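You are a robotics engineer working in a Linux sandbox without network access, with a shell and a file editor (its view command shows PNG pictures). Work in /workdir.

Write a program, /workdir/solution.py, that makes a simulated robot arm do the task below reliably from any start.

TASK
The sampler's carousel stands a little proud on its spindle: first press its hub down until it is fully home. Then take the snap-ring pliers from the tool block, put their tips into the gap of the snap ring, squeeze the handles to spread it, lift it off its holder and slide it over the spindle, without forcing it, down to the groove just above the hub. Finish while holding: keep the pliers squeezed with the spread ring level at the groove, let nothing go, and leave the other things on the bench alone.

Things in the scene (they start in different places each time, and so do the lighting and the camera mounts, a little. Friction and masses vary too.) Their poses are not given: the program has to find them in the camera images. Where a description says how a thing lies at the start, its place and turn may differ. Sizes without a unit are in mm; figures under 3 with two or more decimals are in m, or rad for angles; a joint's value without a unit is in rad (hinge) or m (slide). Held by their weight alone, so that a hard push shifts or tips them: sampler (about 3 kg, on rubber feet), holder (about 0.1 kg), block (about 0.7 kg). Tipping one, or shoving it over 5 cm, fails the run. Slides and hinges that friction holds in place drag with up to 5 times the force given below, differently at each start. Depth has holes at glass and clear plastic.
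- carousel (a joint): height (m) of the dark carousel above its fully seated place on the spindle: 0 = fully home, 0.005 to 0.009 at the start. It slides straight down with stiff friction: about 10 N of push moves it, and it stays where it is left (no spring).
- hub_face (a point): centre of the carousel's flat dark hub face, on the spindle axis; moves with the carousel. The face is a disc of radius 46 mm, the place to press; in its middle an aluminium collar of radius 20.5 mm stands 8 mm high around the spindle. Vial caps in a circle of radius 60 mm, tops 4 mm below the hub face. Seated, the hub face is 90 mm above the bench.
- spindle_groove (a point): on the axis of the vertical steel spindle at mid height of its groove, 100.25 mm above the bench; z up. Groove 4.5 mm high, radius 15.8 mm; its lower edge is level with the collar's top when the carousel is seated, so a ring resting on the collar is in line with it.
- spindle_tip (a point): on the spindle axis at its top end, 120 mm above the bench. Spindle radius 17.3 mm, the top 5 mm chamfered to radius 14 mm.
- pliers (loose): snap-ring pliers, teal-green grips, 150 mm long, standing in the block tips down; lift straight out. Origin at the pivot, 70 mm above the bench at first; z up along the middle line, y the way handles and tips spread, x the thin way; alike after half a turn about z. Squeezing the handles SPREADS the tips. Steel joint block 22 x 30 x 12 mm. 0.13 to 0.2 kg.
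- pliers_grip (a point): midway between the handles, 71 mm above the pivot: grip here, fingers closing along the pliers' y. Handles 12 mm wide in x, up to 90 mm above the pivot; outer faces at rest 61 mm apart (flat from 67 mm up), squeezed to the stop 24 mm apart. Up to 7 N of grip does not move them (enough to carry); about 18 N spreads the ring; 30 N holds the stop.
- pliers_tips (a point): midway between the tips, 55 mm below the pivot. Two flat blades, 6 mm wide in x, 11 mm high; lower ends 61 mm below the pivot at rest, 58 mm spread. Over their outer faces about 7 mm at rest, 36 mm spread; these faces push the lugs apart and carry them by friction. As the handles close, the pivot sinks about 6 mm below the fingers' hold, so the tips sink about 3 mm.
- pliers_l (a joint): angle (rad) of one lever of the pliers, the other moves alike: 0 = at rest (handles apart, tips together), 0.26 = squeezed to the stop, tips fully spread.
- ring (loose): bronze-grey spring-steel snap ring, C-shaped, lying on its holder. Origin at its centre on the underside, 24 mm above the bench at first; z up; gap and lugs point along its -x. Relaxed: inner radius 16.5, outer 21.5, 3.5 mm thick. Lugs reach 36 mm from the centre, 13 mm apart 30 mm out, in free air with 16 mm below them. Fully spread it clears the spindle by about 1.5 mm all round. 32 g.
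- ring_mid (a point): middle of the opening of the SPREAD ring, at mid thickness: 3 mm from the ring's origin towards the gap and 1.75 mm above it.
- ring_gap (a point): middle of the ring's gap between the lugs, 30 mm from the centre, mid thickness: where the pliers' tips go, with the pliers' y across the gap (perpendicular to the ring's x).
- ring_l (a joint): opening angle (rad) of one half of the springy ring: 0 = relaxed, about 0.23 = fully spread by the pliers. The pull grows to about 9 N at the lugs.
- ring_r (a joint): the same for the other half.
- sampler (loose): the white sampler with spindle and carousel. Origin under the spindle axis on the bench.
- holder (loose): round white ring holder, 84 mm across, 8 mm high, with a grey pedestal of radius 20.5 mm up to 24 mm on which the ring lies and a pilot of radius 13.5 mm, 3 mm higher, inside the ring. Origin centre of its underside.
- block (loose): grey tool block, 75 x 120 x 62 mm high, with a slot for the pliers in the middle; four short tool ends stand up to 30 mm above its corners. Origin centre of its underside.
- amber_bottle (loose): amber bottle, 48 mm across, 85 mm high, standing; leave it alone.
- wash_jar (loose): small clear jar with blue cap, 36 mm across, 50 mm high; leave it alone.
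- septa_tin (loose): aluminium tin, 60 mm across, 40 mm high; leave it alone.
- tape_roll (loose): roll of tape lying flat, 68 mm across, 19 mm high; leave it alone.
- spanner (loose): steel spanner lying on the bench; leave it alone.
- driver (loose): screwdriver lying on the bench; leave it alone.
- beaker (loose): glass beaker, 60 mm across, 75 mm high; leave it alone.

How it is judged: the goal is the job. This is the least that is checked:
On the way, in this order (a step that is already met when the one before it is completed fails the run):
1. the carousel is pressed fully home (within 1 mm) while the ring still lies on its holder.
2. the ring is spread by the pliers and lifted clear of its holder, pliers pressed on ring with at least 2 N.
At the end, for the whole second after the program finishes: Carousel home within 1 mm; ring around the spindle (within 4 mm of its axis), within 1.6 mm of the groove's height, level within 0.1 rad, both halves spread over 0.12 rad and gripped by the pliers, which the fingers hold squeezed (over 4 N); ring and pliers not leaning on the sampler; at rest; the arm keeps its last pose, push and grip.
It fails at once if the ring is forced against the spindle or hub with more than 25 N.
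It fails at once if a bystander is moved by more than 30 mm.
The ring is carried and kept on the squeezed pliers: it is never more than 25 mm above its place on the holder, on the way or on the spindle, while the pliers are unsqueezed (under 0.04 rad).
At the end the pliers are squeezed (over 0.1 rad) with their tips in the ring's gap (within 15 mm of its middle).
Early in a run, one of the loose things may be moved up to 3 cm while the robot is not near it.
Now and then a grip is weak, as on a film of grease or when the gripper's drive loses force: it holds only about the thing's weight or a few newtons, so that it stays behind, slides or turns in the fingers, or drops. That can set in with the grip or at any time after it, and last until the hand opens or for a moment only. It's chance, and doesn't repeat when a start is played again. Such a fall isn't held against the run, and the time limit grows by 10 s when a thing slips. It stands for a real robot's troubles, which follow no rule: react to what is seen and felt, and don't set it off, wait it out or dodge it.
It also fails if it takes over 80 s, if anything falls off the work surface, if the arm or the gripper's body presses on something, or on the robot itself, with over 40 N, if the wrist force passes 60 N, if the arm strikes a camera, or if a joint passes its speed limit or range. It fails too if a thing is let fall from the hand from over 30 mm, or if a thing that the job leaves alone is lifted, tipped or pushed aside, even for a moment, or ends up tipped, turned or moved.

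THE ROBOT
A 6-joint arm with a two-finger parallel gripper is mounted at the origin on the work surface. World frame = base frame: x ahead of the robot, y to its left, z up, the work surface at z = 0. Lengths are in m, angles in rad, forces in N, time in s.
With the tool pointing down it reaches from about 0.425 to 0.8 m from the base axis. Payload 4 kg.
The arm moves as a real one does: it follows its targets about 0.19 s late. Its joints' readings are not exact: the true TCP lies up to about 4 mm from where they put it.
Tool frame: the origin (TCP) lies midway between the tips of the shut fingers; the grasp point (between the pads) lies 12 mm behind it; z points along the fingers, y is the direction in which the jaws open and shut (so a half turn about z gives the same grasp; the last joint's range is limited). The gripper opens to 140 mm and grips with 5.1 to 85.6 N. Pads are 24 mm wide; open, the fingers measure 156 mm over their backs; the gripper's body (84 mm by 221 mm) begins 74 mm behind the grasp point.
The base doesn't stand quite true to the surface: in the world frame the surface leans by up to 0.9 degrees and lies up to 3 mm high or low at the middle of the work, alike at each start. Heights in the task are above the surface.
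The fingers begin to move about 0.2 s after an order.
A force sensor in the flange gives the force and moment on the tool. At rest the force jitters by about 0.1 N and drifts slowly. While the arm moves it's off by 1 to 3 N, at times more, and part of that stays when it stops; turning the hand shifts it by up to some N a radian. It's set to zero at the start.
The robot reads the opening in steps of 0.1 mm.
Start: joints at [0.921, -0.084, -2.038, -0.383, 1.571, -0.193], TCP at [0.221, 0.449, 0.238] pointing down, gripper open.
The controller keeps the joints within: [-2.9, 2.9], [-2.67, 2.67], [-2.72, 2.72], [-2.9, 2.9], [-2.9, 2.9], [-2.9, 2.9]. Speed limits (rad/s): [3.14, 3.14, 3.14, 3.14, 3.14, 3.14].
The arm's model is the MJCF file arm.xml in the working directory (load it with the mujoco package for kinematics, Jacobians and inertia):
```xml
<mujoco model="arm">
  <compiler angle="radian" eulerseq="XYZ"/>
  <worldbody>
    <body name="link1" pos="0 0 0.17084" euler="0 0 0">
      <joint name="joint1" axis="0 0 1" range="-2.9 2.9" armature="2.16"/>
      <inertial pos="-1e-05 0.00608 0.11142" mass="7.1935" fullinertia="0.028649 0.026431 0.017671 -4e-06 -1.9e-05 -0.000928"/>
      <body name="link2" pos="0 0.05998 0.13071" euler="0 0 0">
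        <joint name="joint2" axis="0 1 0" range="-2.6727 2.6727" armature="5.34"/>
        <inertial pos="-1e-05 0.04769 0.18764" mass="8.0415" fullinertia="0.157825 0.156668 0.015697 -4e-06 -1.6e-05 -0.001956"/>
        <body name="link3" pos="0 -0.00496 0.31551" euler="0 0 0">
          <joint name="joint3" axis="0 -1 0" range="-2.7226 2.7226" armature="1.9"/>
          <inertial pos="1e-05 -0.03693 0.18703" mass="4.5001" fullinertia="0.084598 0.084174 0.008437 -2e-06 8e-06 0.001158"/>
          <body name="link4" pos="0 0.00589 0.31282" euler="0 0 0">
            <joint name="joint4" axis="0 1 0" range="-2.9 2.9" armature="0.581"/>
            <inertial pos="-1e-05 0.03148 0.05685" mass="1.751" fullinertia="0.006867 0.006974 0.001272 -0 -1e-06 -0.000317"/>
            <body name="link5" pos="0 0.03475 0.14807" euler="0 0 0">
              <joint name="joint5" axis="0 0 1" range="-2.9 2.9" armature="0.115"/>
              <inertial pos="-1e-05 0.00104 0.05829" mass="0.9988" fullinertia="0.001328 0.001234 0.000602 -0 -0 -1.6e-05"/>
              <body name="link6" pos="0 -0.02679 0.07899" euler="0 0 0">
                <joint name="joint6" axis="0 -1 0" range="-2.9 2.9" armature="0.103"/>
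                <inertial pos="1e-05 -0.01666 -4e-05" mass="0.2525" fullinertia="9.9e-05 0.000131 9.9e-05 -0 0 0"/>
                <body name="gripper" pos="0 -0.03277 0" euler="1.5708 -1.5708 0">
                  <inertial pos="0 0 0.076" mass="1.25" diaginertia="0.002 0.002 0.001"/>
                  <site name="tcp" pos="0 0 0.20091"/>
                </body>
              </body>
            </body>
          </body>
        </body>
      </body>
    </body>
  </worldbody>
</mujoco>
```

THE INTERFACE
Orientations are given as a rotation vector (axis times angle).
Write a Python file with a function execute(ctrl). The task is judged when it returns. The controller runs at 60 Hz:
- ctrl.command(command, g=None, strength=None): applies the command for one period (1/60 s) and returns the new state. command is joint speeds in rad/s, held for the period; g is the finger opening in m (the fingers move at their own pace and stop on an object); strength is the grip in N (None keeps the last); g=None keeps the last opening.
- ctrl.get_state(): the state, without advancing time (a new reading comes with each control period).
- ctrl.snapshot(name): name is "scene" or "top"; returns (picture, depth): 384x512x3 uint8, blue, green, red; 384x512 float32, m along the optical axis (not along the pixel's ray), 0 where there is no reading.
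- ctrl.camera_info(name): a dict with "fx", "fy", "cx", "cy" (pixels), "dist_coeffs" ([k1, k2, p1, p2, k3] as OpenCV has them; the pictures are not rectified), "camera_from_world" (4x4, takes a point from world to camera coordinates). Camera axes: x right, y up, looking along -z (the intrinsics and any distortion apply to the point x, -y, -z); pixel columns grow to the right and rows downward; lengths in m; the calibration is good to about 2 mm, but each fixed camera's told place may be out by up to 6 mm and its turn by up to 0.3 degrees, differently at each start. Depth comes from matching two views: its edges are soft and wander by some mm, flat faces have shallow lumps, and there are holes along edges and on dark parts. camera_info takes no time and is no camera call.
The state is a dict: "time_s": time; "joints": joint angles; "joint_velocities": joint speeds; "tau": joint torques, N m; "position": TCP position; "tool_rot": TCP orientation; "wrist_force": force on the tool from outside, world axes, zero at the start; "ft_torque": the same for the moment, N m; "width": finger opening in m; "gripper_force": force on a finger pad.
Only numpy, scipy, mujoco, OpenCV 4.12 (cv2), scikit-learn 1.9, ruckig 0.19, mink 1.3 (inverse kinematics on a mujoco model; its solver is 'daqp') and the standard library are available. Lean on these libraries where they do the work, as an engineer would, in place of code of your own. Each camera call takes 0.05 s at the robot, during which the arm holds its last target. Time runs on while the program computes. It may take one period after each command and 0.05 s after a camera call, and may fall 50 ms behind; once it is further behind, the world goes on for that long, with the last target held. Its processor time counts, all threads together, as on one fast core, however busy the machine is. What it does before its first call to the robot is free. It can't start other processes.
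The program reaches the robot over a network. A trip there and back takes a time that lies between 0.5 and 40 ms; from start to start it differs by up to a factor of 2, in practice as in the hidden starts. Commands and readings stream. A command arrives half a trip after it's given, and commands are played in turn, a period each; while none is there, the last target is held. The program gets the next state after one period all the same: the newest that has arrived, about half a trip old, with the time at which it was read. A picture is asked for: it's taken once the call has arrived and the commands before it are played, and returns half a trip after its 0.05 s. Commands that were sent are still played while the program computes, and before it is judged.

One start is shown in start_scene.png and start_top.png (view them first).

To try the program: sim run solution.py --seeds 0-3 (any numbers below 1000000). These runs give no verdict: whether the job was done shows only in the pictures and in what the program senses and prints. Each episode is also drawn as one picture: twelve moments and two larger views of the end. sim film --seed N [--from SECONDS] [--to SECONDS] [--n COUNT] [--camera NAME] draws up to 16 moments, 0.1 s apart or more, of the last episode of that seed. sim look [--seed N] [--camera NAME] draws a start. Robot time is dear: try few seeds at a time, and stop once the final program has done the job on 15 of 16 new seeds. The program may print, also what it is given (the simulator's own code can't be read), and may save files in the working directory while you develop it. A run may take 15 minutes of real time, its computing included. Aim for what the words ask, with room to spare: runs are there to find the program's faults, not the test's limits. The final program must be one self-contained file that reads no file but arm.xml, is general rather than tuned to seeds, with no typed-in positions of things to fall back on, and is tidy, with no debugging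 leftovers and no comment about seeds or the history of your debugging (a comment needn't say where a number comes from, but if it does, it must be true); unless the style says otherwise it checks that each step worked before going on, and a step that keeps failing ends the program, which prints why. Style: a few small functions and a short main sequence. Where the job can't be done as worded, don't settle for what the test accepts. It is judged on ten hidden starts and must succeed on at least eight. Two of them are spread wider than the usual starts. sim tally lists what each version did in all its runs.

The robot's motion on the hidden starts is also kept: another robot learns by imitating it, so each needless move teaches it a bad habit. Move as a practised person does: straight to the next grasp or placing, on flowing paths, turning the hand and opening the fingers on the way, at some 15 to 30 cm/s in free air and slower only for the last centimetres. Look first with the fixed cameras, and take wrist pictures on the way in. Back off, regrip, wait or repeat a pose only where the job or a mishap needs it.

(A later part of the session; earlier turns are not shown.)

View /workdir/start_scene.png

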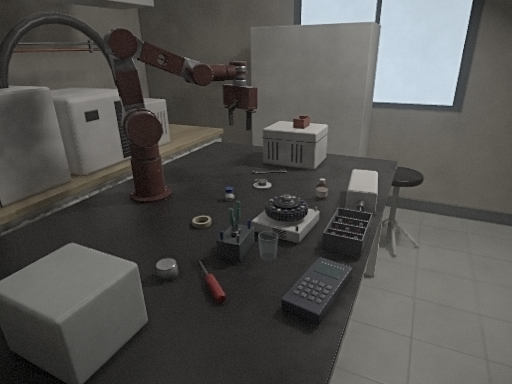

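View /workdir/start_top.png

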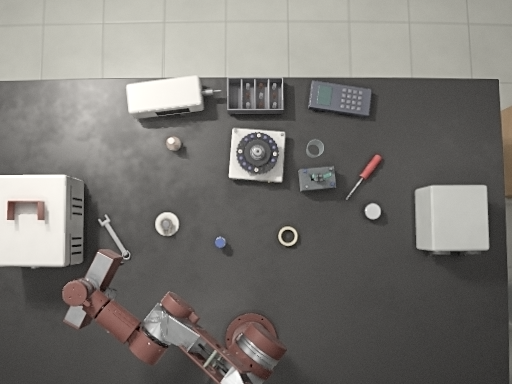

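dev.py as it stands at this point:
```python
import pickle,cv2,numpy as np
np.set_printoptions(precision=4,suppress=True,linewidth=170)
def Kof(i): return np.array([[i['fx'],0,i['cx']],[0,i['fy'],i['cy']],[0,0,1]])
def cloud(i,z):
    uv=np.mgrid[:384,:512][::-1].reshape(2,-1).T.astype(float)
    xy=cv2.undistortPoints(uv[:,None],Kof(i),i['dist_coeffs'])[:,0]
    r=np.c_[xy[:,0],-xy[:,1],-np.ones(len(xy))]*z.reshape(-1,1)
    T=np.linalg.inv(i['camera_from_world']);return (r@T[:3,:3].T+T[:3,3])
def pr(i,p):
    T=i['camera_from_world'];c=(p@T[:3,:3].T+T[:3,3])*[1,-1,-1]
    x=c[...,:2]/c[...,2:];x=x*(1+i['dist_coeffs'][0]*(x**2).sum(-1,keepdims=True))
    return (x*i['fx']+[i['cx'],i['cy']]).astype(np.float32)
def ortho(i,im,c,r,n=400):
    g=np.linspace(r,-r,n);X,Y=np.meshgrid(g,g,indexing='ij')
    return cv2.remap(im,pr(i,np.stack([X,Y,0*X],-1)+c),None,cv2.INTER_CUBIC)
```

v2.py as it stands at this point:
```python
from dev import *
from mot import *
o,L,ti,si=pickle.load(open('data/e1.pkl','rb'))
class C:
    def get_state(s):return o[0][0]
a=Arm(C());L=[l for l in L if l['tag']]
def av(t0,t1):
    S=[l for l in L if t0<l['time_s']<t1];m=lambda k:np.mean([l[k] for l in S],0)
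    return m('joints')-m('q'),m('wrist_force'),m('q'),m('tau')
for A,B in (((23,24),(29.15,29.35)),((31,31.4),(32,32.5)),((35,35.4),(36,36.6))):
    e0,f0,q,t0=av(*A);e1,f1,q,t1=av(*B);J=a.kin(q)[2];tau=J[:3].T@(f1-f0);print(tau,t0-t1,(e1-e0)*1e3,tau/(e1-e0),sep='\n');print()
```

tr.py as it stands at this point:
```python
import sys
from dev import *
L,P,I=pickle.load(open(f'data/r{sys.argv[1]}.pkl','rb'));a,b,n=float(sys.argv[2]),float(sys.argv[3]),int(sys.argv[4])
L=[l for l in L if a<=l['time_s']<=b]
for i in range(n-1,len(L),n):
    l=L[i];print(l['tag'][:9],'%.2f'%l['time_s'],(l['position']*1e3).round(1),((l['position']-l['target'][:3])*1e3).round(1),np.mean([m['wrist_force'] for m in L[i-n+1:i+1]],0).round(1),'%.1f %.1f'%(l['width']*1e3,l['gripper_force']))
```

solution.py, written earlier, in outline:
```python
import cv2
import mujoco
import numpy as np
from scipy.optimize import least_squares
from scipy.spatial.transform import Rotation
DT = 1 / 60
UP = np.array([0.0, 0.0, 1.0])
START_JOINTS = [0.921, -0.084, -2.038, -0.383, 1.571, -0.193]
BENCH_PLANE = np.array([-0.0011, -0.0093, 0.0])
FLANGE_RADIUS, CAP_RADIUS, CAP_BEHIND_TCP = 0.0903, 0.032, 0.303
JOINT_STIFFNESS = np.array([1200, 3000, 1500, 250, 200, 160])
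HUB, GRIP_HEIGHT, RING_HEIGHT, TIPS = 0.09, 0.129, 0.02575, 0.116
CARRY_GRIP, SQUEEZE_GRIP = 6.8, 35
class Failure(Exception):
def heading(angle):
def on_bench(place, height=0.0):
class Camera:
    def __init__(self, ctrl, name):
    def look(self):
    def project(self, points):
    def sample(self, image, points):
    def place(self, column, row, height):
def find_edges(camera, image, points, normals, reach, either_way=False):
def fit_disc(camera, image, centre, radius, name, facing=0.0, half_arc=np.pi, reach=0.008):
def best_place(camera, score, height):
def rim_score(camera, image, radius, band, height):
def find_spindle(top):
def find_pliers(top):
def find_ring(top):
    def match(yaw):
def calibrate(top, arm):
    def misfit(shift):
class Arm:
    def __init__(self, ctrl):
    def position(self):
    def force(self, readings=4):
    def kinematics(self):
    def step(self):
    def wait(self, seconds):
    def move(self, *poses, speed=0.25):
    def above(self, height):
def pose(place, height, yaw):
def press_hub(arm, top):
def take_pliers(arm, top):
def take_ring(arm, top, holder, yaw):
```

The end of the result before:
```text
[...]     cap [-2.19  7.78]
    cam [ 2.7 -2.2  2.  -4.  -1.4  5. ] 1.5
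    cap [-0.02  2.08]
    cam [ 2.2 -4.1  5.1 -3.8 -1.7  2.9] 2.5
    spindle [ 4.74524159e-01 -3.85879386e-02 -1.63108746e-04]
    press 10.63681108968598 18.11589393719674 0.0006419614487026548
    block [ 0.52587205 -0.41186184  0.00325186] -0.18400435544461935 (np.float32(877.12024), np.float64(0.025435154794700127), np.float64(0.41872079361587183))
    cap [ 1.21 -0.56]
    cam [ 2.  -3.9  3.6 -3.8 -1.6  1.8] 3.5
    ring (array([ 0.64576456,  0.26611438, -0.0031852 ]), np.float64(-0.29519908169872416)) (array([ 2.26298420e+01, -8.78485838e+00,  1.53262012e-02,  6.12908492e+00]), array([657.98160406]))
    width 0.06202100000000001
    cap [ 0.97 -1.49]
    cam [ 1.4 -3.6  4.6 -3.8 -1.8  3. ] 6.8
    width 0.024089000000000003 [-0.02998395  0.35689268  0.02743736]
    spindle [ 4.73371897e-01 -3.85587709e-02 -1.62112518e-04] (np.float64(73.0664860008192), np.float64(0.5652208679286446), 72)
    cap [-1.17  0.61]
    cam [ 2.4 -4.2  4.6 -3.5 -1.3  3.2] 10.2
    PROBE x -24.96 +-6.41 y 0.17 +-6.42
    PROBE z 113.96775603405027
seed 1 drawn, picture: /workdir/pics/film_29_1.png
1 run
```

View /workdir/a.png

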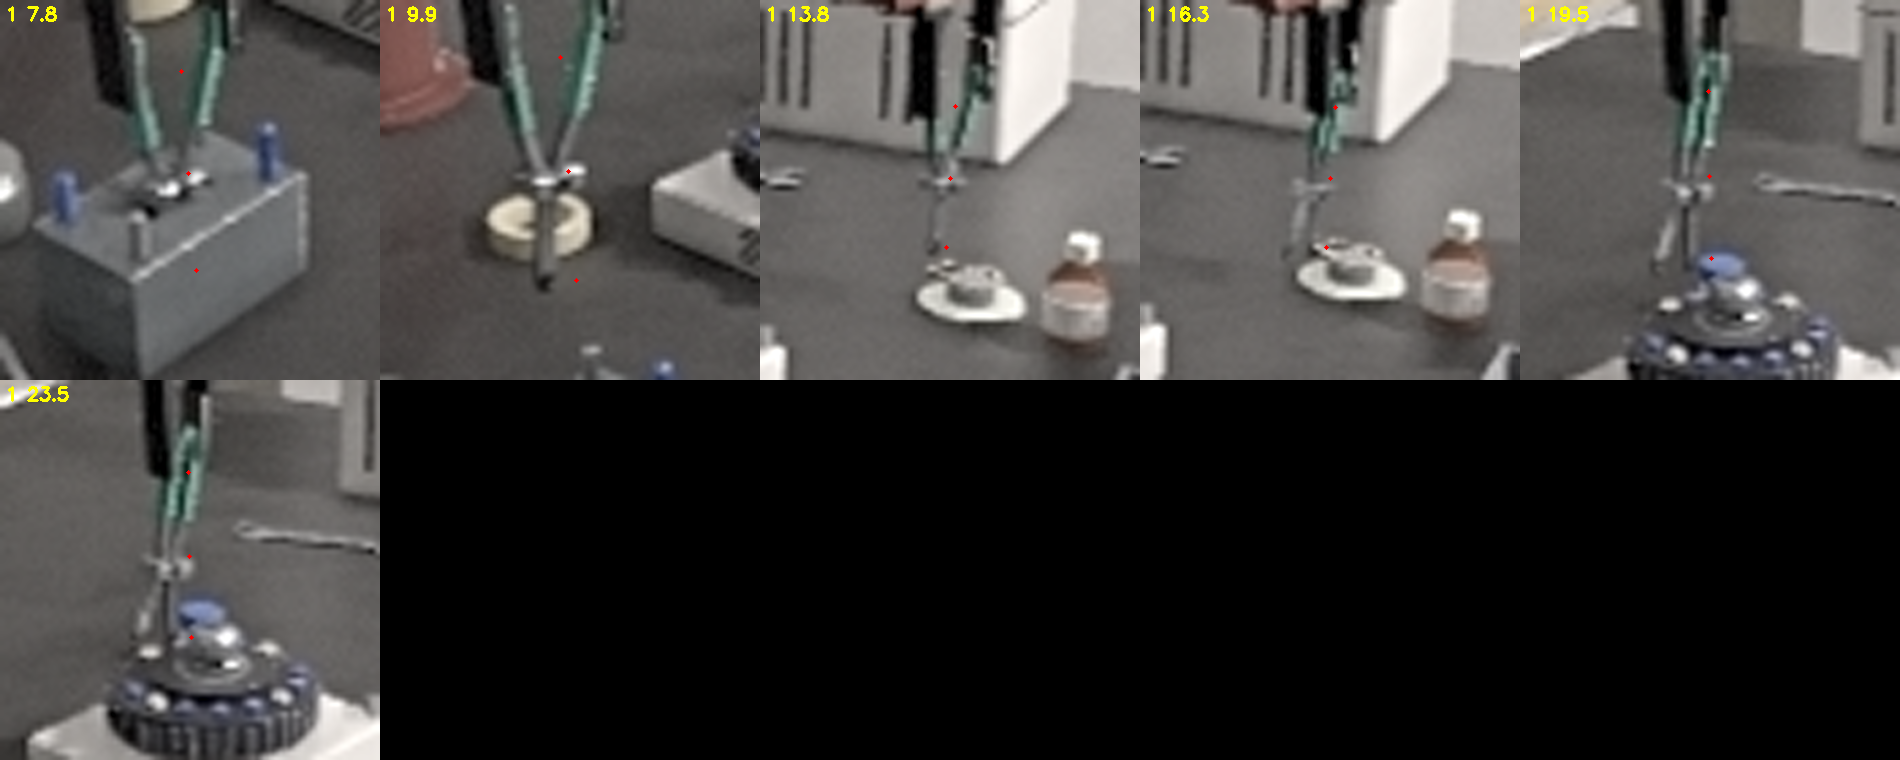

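```bash
cd /workdir; cat > v2.py <<'E'
from dev import *
from solution import heading
from scipy.spatial.transform import Rotation as Ro
L,P,I=pickle.load(open('data/r1.pkl','rb'));d=pickle.load(open('data/s1.pkl','rb'))
S=[(L[i-1],im) for n,i,im in P if n=='scene'][:5];S=[(S[0][0],d['scene'][0])]+S
o=[]
for s,(im,z) in S:
    p=s['position'];R=Ro.from_rotvec(s['tool_rot']).as_matrix();print(R[:,2])
    cam=np.linalg.inv(I['scene']['camera_from_world'])[:3,3];v=p-cam;r=np.cross(v,[0,0,1]);r/=np.linalg.norm(r)
    Z,U=np.mgrid[.1:-.14:-.0003,-.048:.048:.0003]
    a=cv2.remap(im,pr(I['scene'],p+U[...,None]*r+Z[...,None]*[0,0,1]),None,cv2.INTER_CUBIC);a=np.uint8(255*(a/255)**.7)
    a[::8,160]=(0,0,255);o.append(a)
cv2.imwrite('a.png',np.hstack(o))
E
python v2.py; python tr.py 1 7.2 9.6 4
```

View /workdir/a.png

```text
[ 0.0011 -0.0017 -1.    ]
[ 0.0011 -0.0017 -1.    ]
[-0.0007  0.0004 -1.    ]
[ 0.0026  0.0004 -1.    ]
[ 0.0003  0.0001 -1.    ]
[ 0.0003 -0.0003 -1.    ]
take_plie 7.26 [ 526.6 -411.8  133.5] [0.7 0.  1.3] [-4.2 -0.1 -0. ] 82.8 0.0
take_plie 7.38 [ 526.3 -412.1  133.1] [ 0.4 -0.2  0.9] [-4.2 -0.3  0.5] 62.0 6.8
take_plie 7.45 [ 526.4 -412.1  133.2] [ 0.5 -0.3  0.9] [-4.2 -0.4  1.1] 62.0 6.8
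take_plie 7.52 [ 526.4 -412.1  133.1] [ 0.5 -0.2  0.9] [-4.4 -0.2  1.8] 62.0 6.8
<lambda> 7.58 [ 526.4 -412.1  133.1] [ 0.5 -0.2  0.8] [-4.5 -0.3  1.9] 62.0 6.8
<lambda> 7.65 [ 526.4 -412.1  133.1] [ 0.5 -0.3  0.8] [-4.4 -0.1  2.4] 62.0 6.8
<lambda> 7.72 [ 526.4 -412.1  133. ] [ 0.5 -0.3  0.8] [-4.3 -0.4  3. ] 62.0 6.8
<lambda> 7.78 [ 526.4 -412.2  133. ] [ 0.5 -0.3  0.8] [-4.4 -0.4  3.3] 62.0 6.8
<lambda> 7.85 [ 526.4 -412.1  133. ] [ 0.6 -0.3  0.8] [-4.4 -0.3  3.9] 62.0 6.8
take_ring 7.98 [ 526.4 -412.2  133. ] [ 0.5 -0.3  0.6] [-4.2 -0.4  4.4] 62.0 6.8
take_ring 8.05 [ 526.4 -412.1  133. ] [ 0.5 -0.3  0.1] [-4.3 -0.3  4.8] 62.0 6.8
take_ring 8.12 [ 526.4 -412.1  132.9] [ 0.5 -0.3 -1.2] [-4.3 -0.4  5. ] 62.0 6.8
take_ring 8.18 [ 526.3 -412.1  132.9] [ 0.5 -0.3 -3.5] [-4.1 -0.4  5.1] 62.0 6.8
take_ring 8.25 [ 525.9 -411.9  132.9] [ 0.  -0.1 -7. ] [-4.1 -0.6  5.2] 62.0 6.8
take_ring 8.32 [ 525.1 -411.5  133.1] [ -0.8   0.4 -11.5] [-4.5 -1.9  2.9] 62.0 6.8
take_ring 8.38 [ 524.5 -409.8  133.5] [ -1.4   2.1 -16.9] [-4.1 -0.5 -0.9] 62.0 6.8
take_ring 8.45 [ 524.3 -409.2  136.5] [ -1.6   2.7 -21. ] [-3.5  1.1 -3.3] 62.0 6.8
take_ring 8.52 [ 524.7 -410.5  143. ] [ -1.1   1.4 -22.6] [-4.1  0.4 -3. ] 62.0 6.8
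take_ring 8.58 [ 525.7 -411.   150.6] [ -0.2   0.8 -23.9] [-4.3  0.4 -2.3] 62.0 6.8
take_ring 8.65 [ 526.  -411.2  158.3] [  0.2   0.7 -25.8] [-3.9  1.2 -2.4] 62.0 6.8
take_ring 8.72 [ 525.8 -411.5  166.4] [ -0.1   0.3 -27.9] [-4.2  0.2 -2.9] 62.0 6.8
take_ring 8.78 [ 526.  -411.3  175.2] [  0.1   0.5 -29.3] [-3.3  0.1 -2.6] 62.0 6.8
take_ring 8.85 [ 526.1 -411.3  184.7] [  0.2   0.5 -30.1] [-3.5 -0.3 -2.1] 62.0 6.8
take_ring 8.92 [ 526.  -411.6  194.6] [  0.1   0.2 -30.1] [-4.9 -0.3 -2.6] 62.0 6.8
take_ring 8.98 [ 526.2 -411.5  204.8] [  0.3   0.4 -29.4] [-4.5  0.  -2.7] 62.0 6.8
take_ring 9.05 [ 526.2 -411.5  214.9] [  0.3   0.3 -27.9] [-3.5 -0.2 -2.6] 62.0 6.8
take_ring 9.12 [ 526.1 -411.7  224.7] [  0.3   0.1 -25.9] [-4.  -0.4 -1.8] 62.0 6.8
take_ring 9.18 [ 526.3 -411.6  233.9] [  0.4   0.3 -23.3] [-3.9  0.3 -1.2] 62.0 6.8
take_ring 9.25 [ 526.3 -411.6  242.5] [  0.4   0.2 -20.2] [-3.1  0.7 -0.9] 62.0 6.8
take_ring 9.32 [ 526.2 -411.7  250.2] [  0.3   0.2 -16.8] [-3.7  0.8 -1.7] 62.0 6.8
take_ring 9.38 [ 526.3 -411.6  256.7] [  0.4   0.3 -13.3] [-4.3 -0.3 -1.4] 62.0 6.8
take_ring 9.45 [ 526.2 -411.7  262.1] [ 0.4  0.1 -9.9] [-4.   0.6 -1.7] 62.0 6.8
take_ring 9.52 [ 526.2 -411.8  266. ] [ 0.3  0.1 -6.9] [-3.9  0.4 -1.6] 62.0 6.8
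take_ring 9.58 [ 526.2 -411.6  268.7] [ 0.3  0.3 -4.5] [-4.   0.8 -1.2] 62.0 6.8
```

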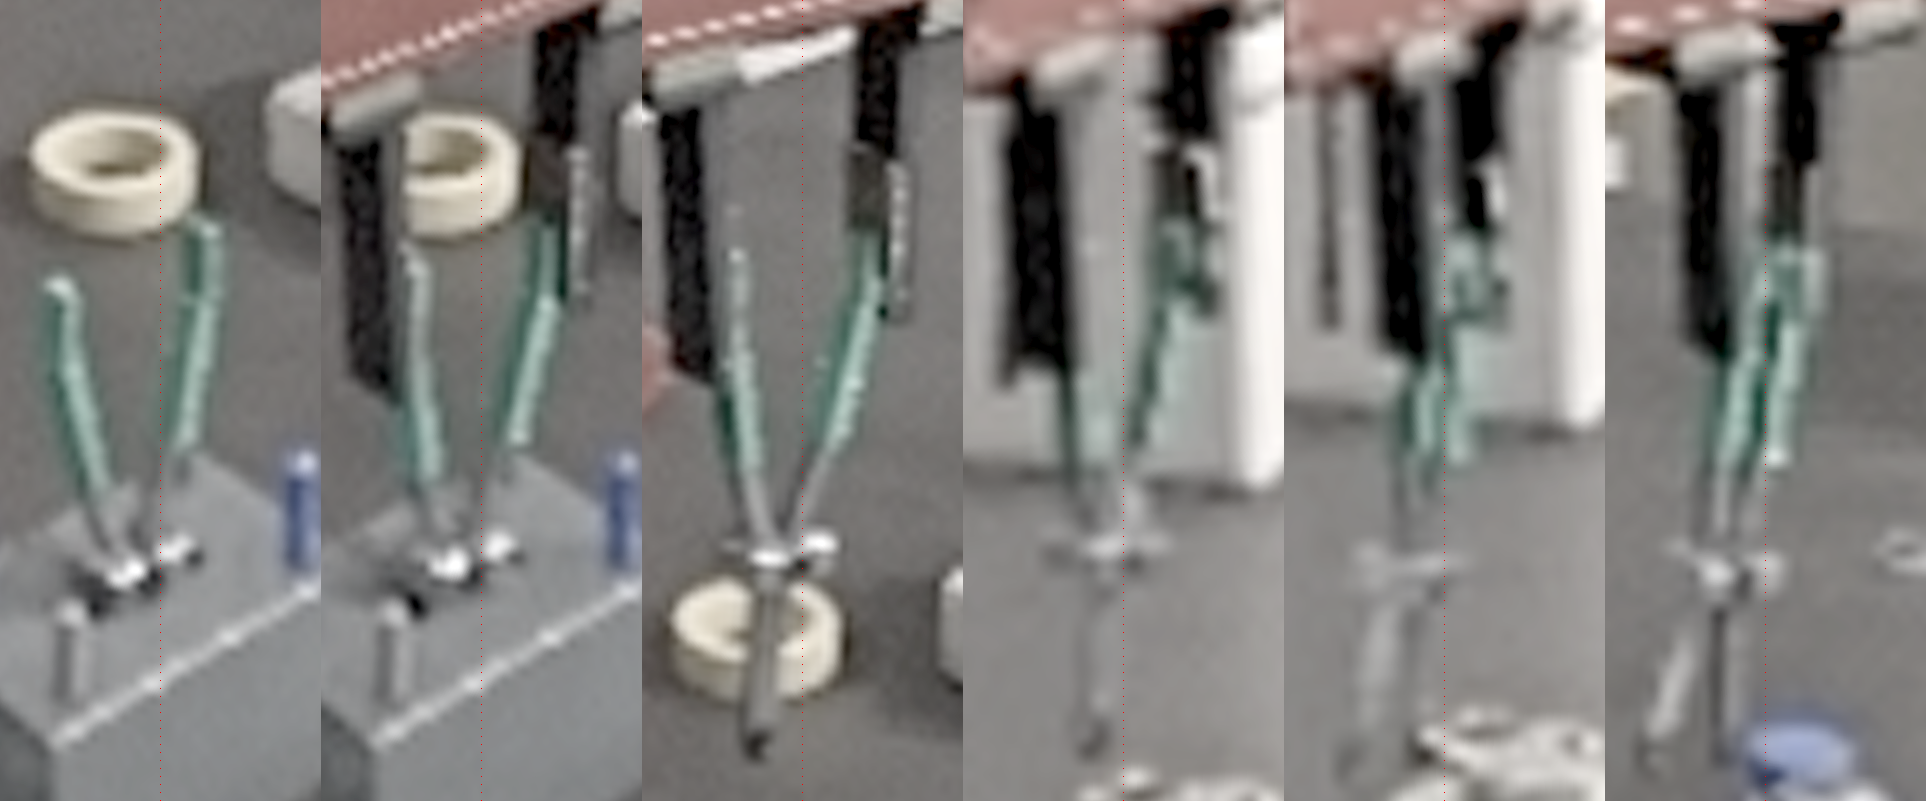

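```bash
cd /workdir; cat > v2.py <<'E'
from dev import *
L,P,I=pickle.load(open('data/r1.pkl','rb'))
a=[ortho(I['top'],im[0],np.array([.5171,-.4089,.066]),.07,380) for n,i,im in P if n=='top']
o,L,ti,si=pickle.load(open('data/e1.pkl','rb'))
b=[ortho(ti,o[i][2][0],np.array([.5436,-.3398,.066]),.07,380) for i in (0,1,2,4,11)]
def side(si,im,p):
    cam=np.linalg.inv(si['camera_from_world'])[:3,3];v=p-cam;r=np.cross(v,[0,0,1]);r/=np.linalg.norm(r)
    Z,U=np.mgrid[.07:-.07:380j,-.07:.07:380j]
    a=cv2.remap(im,pr(si,p+U[...,None]*r+Z[...,None]*[0,0,1]),None,cv2.INTER_CUBIC);a=np.uint8(255*(a/255)**.7);a[::8,190]=(0,0,255);return a
c=[side(si,o[i][3][0],np.array([.5436,-.3398,.11])) for i in (0,1,2,4,11)]
cv2.imwrite('a.png',np.vstack([np.hstack(x) for x in (a,b,c)]))
E
python v2.py; python tr.py 1 6.4 7.45 2
```

View /workdir/a.png

```text
take_plie 6.42 [ 519.8 -375.8  184.2] [-5.2 30.1 -3.8] [-2.7  0.7  0.8] 100.0 0.0
take_plie 6.46 [ 520.6 -382.1  184.2] [-4.7 26.  -2.9] [-3.2 -0.3 -0.5] 100.0 0.0
take_plie 6.49 [ 521.3 -387.6  184.1] [-4.3 22.  -1.1] [-3.  -1.1 -1.1] 100.0 0.0
take_plie 6.53 [ 521.9 -392.5  184.1] [-3.8 18.2  2.2] [-3.2 -1.   0. ] 100.0 0.0
take_plie 6.56 [ 522.5 -396.7  184. ] [-3.3 14.7  6.6] [-3.9  0.6  0.2] 100.0 0.0
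take_plie 6.59 [ 523.2 -400.4  183.8] [-2.7 11.4 12. ] [-4.4 -0.1  0.6] 100.0 0.0
take_plie 6.62 [ 523.7 -403.4  183. ] [-2.2  8.5 17.5] [-3.6 -0.3  0.5] 100.0 0.0
take_plie 6.66 [ 524.1 -405.6  181.5] [-1.8  6.2 22.7] [-4.3 -0.7  1.2] 100.0 0.0
take_plie 6.69 [ 524.6 -407.4  179.3] [-1.3  4.4 27. ] [-4.7 -1.   2. ] 100.0 0.0
take_plie 6.72 [ 525.1 -408.7  176.1] [-0.7  3.2 29.8] [-4.9 -1.5  2.4] 100.0 0.0
take_plie 6.76 [ 525.7 -409.7  172.1] [-0.2  2.2 31. ] [-3.6 -0.8  2. ] 100.0 0.0
take_plie 6.79 [ 526.  -410.3  167.4] [ 0.1  1.5 30.3] [-4.2  0.3  0.3] 100.0 0.0
take_plie 6.83 [ 526.1 -410.7  161.9] [ 0.2  1.2 27.6] [-4.   0.7 -0.4] 100.0 0.0
take_plie 6.86 [ 525.9 -410.7  155.9] [ 0.   1.1 23.1] [-3.5  1.2 -0.8] 100.0 0.0
take_plie 6.89 [ 525.6 -410.5  149.9] [-0.3  1.3 17.6] [-3.3 -0.5 -0.5] 100.0 0.0
take_plie 6.92 [ 525.2 -410.3  144.4] [-0.7  1.6 12.1] [-5.   0.5 -1.3] 100.0 0.0
take_plie 6.96 [ 524.8 -410.   139.8] [-1.   1.8  7.5] [-4.8  1.2 -0.7] 100.0 0.0
take_plie 6.99 [ 524.7 -409.9  136.2] [-1.2  2.   4. ] [-4.3  0.6 -1.3] 100.0 0.0
take_plie 7.03 [ 524.7 -409.9  134. ] [-1.2  1.9  1.7] [-4.3  0.1 -1.5] 100.0 0.0
take_plie 7.06 [ 525.  -410.2  132.9] [-0.9  1.7  0.7] [-3.7  0.3 -1.7] 100.0 0.0
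take_plie 7.09 [ 525.4 -410.7  132.8] [-0.4  1.2  0.6] [-4.   0.2 -0.5] 100.0 0.0
take_plie 7.12 [ 525.9 -411.2  133.1] [0.  0.7 0.9] [-4.3  0.8  0.4] 100.0 0.0
take_plie 7.16 [ 526.3 -411.6  133.5] [0.4 0.3 1.2] [-4.2  0.6  0.1] 99.2 0.0
take_plie 7.19 [ 526.5 -411.8  133.7] [0.6 0.1 1.5] [-4.4  0.4  0.1] 95.2 0.0
take_plie 7.22 [ 526.6 -411.9  133.7] [ 0.7 -0.   1.5] [-4.2 -0.2  0.1] 89.5 0.0
take_plie 7.26 [ 526.6 -411.8  133.5] [0.7 0.  1.3] [-4.2  0.  -0.1] 82.8 0.0
calibrate 7.35 [ 526.3 -412.1  133.2] [ 0.5 -0.2  1. ] [-4.  -0.3  0. ] 63.5 0.1
take_plie 7.38 [ 526.3 -412.1  133.1] [ 0.4 -0.2  0.9] [-4.4 -0.3  1. ] 62.0 6.8
take_plie 7.42 [ 526.3 -412.1  133.1] [ 0.5 -0.2  0.9] [-4.3 -0.5  0.9] 62.0 6.8
take_plie 7.45 [ 526.4 -412.1  133.2] [ 0.5 -0.3  0.9] [-4.1 -0.3  1.3] 62.0 6.8
Traceback (most recent call last):
  File "/workdir/v2.py", line 11, in <module>
    cv2.imwrite('a.png',np.vstack([np.hstack(x) for x in (a,b,c)]))
                        ~~~~~~~~~^^^^^^^^^^^^^^^^^^^^^^^^^^^^^^^^^
ValueError: all the input array dimensions except for the concatenation axis must match exactly, but along dimension 1, the array at index 0 has size 2280 and the array at index 1 has size 1900
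```

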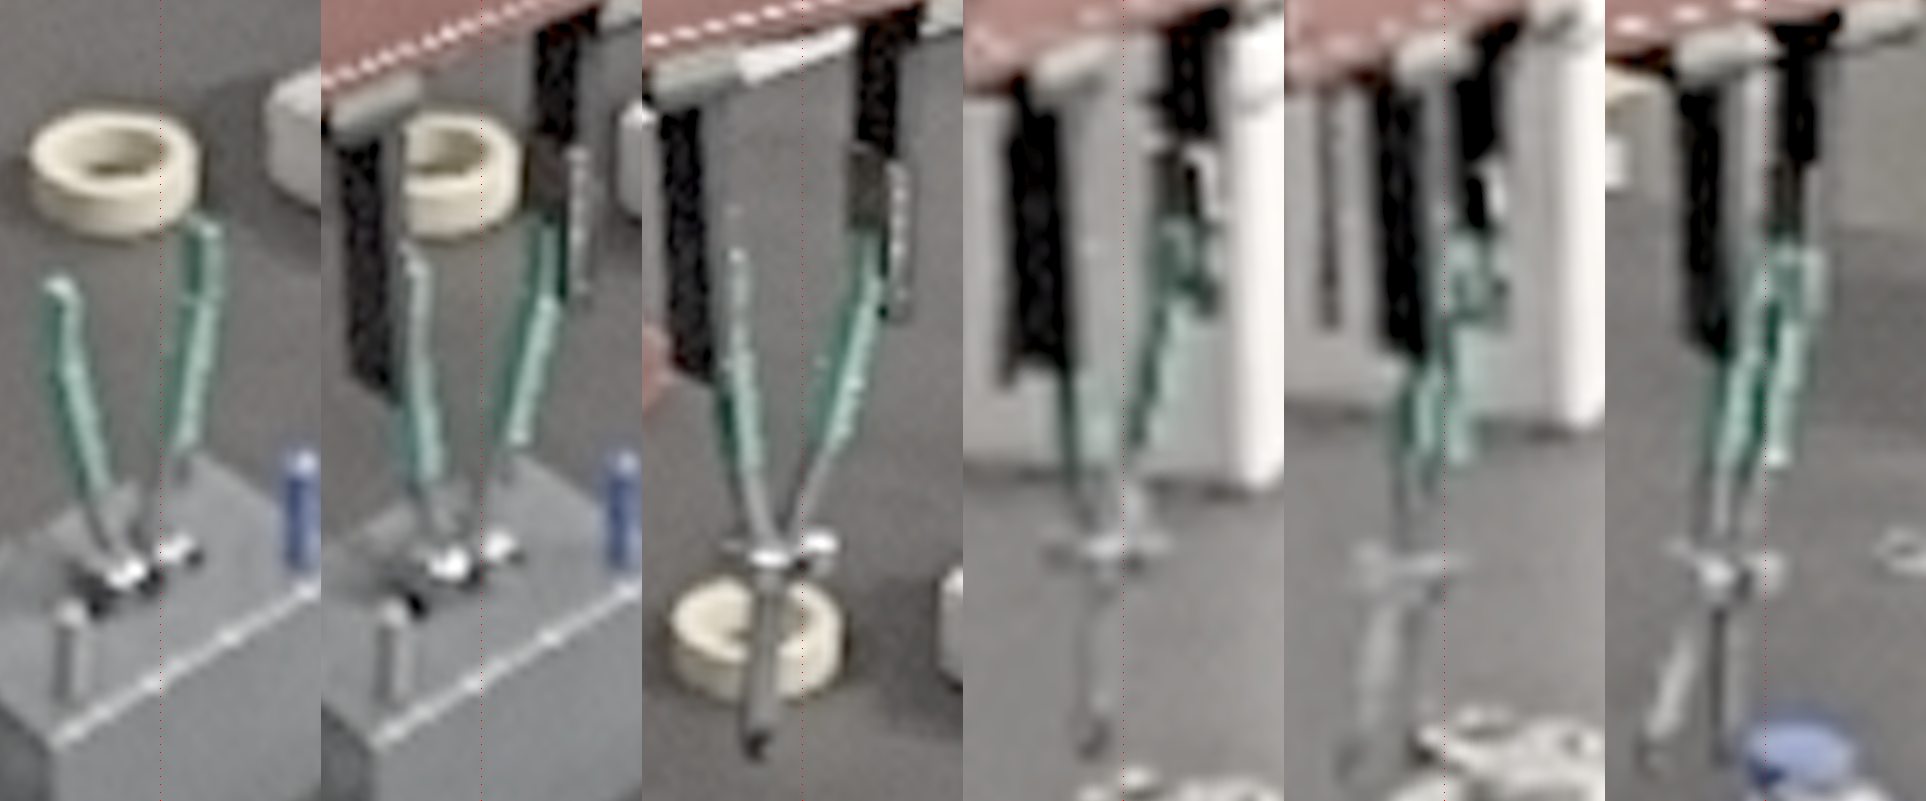

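```bash
cd /workdir; sed -i "s/np.hstack(x) for/np.hstack(x[:5]) for/" v2.py; python v2.py
```

View /workdir/a.png

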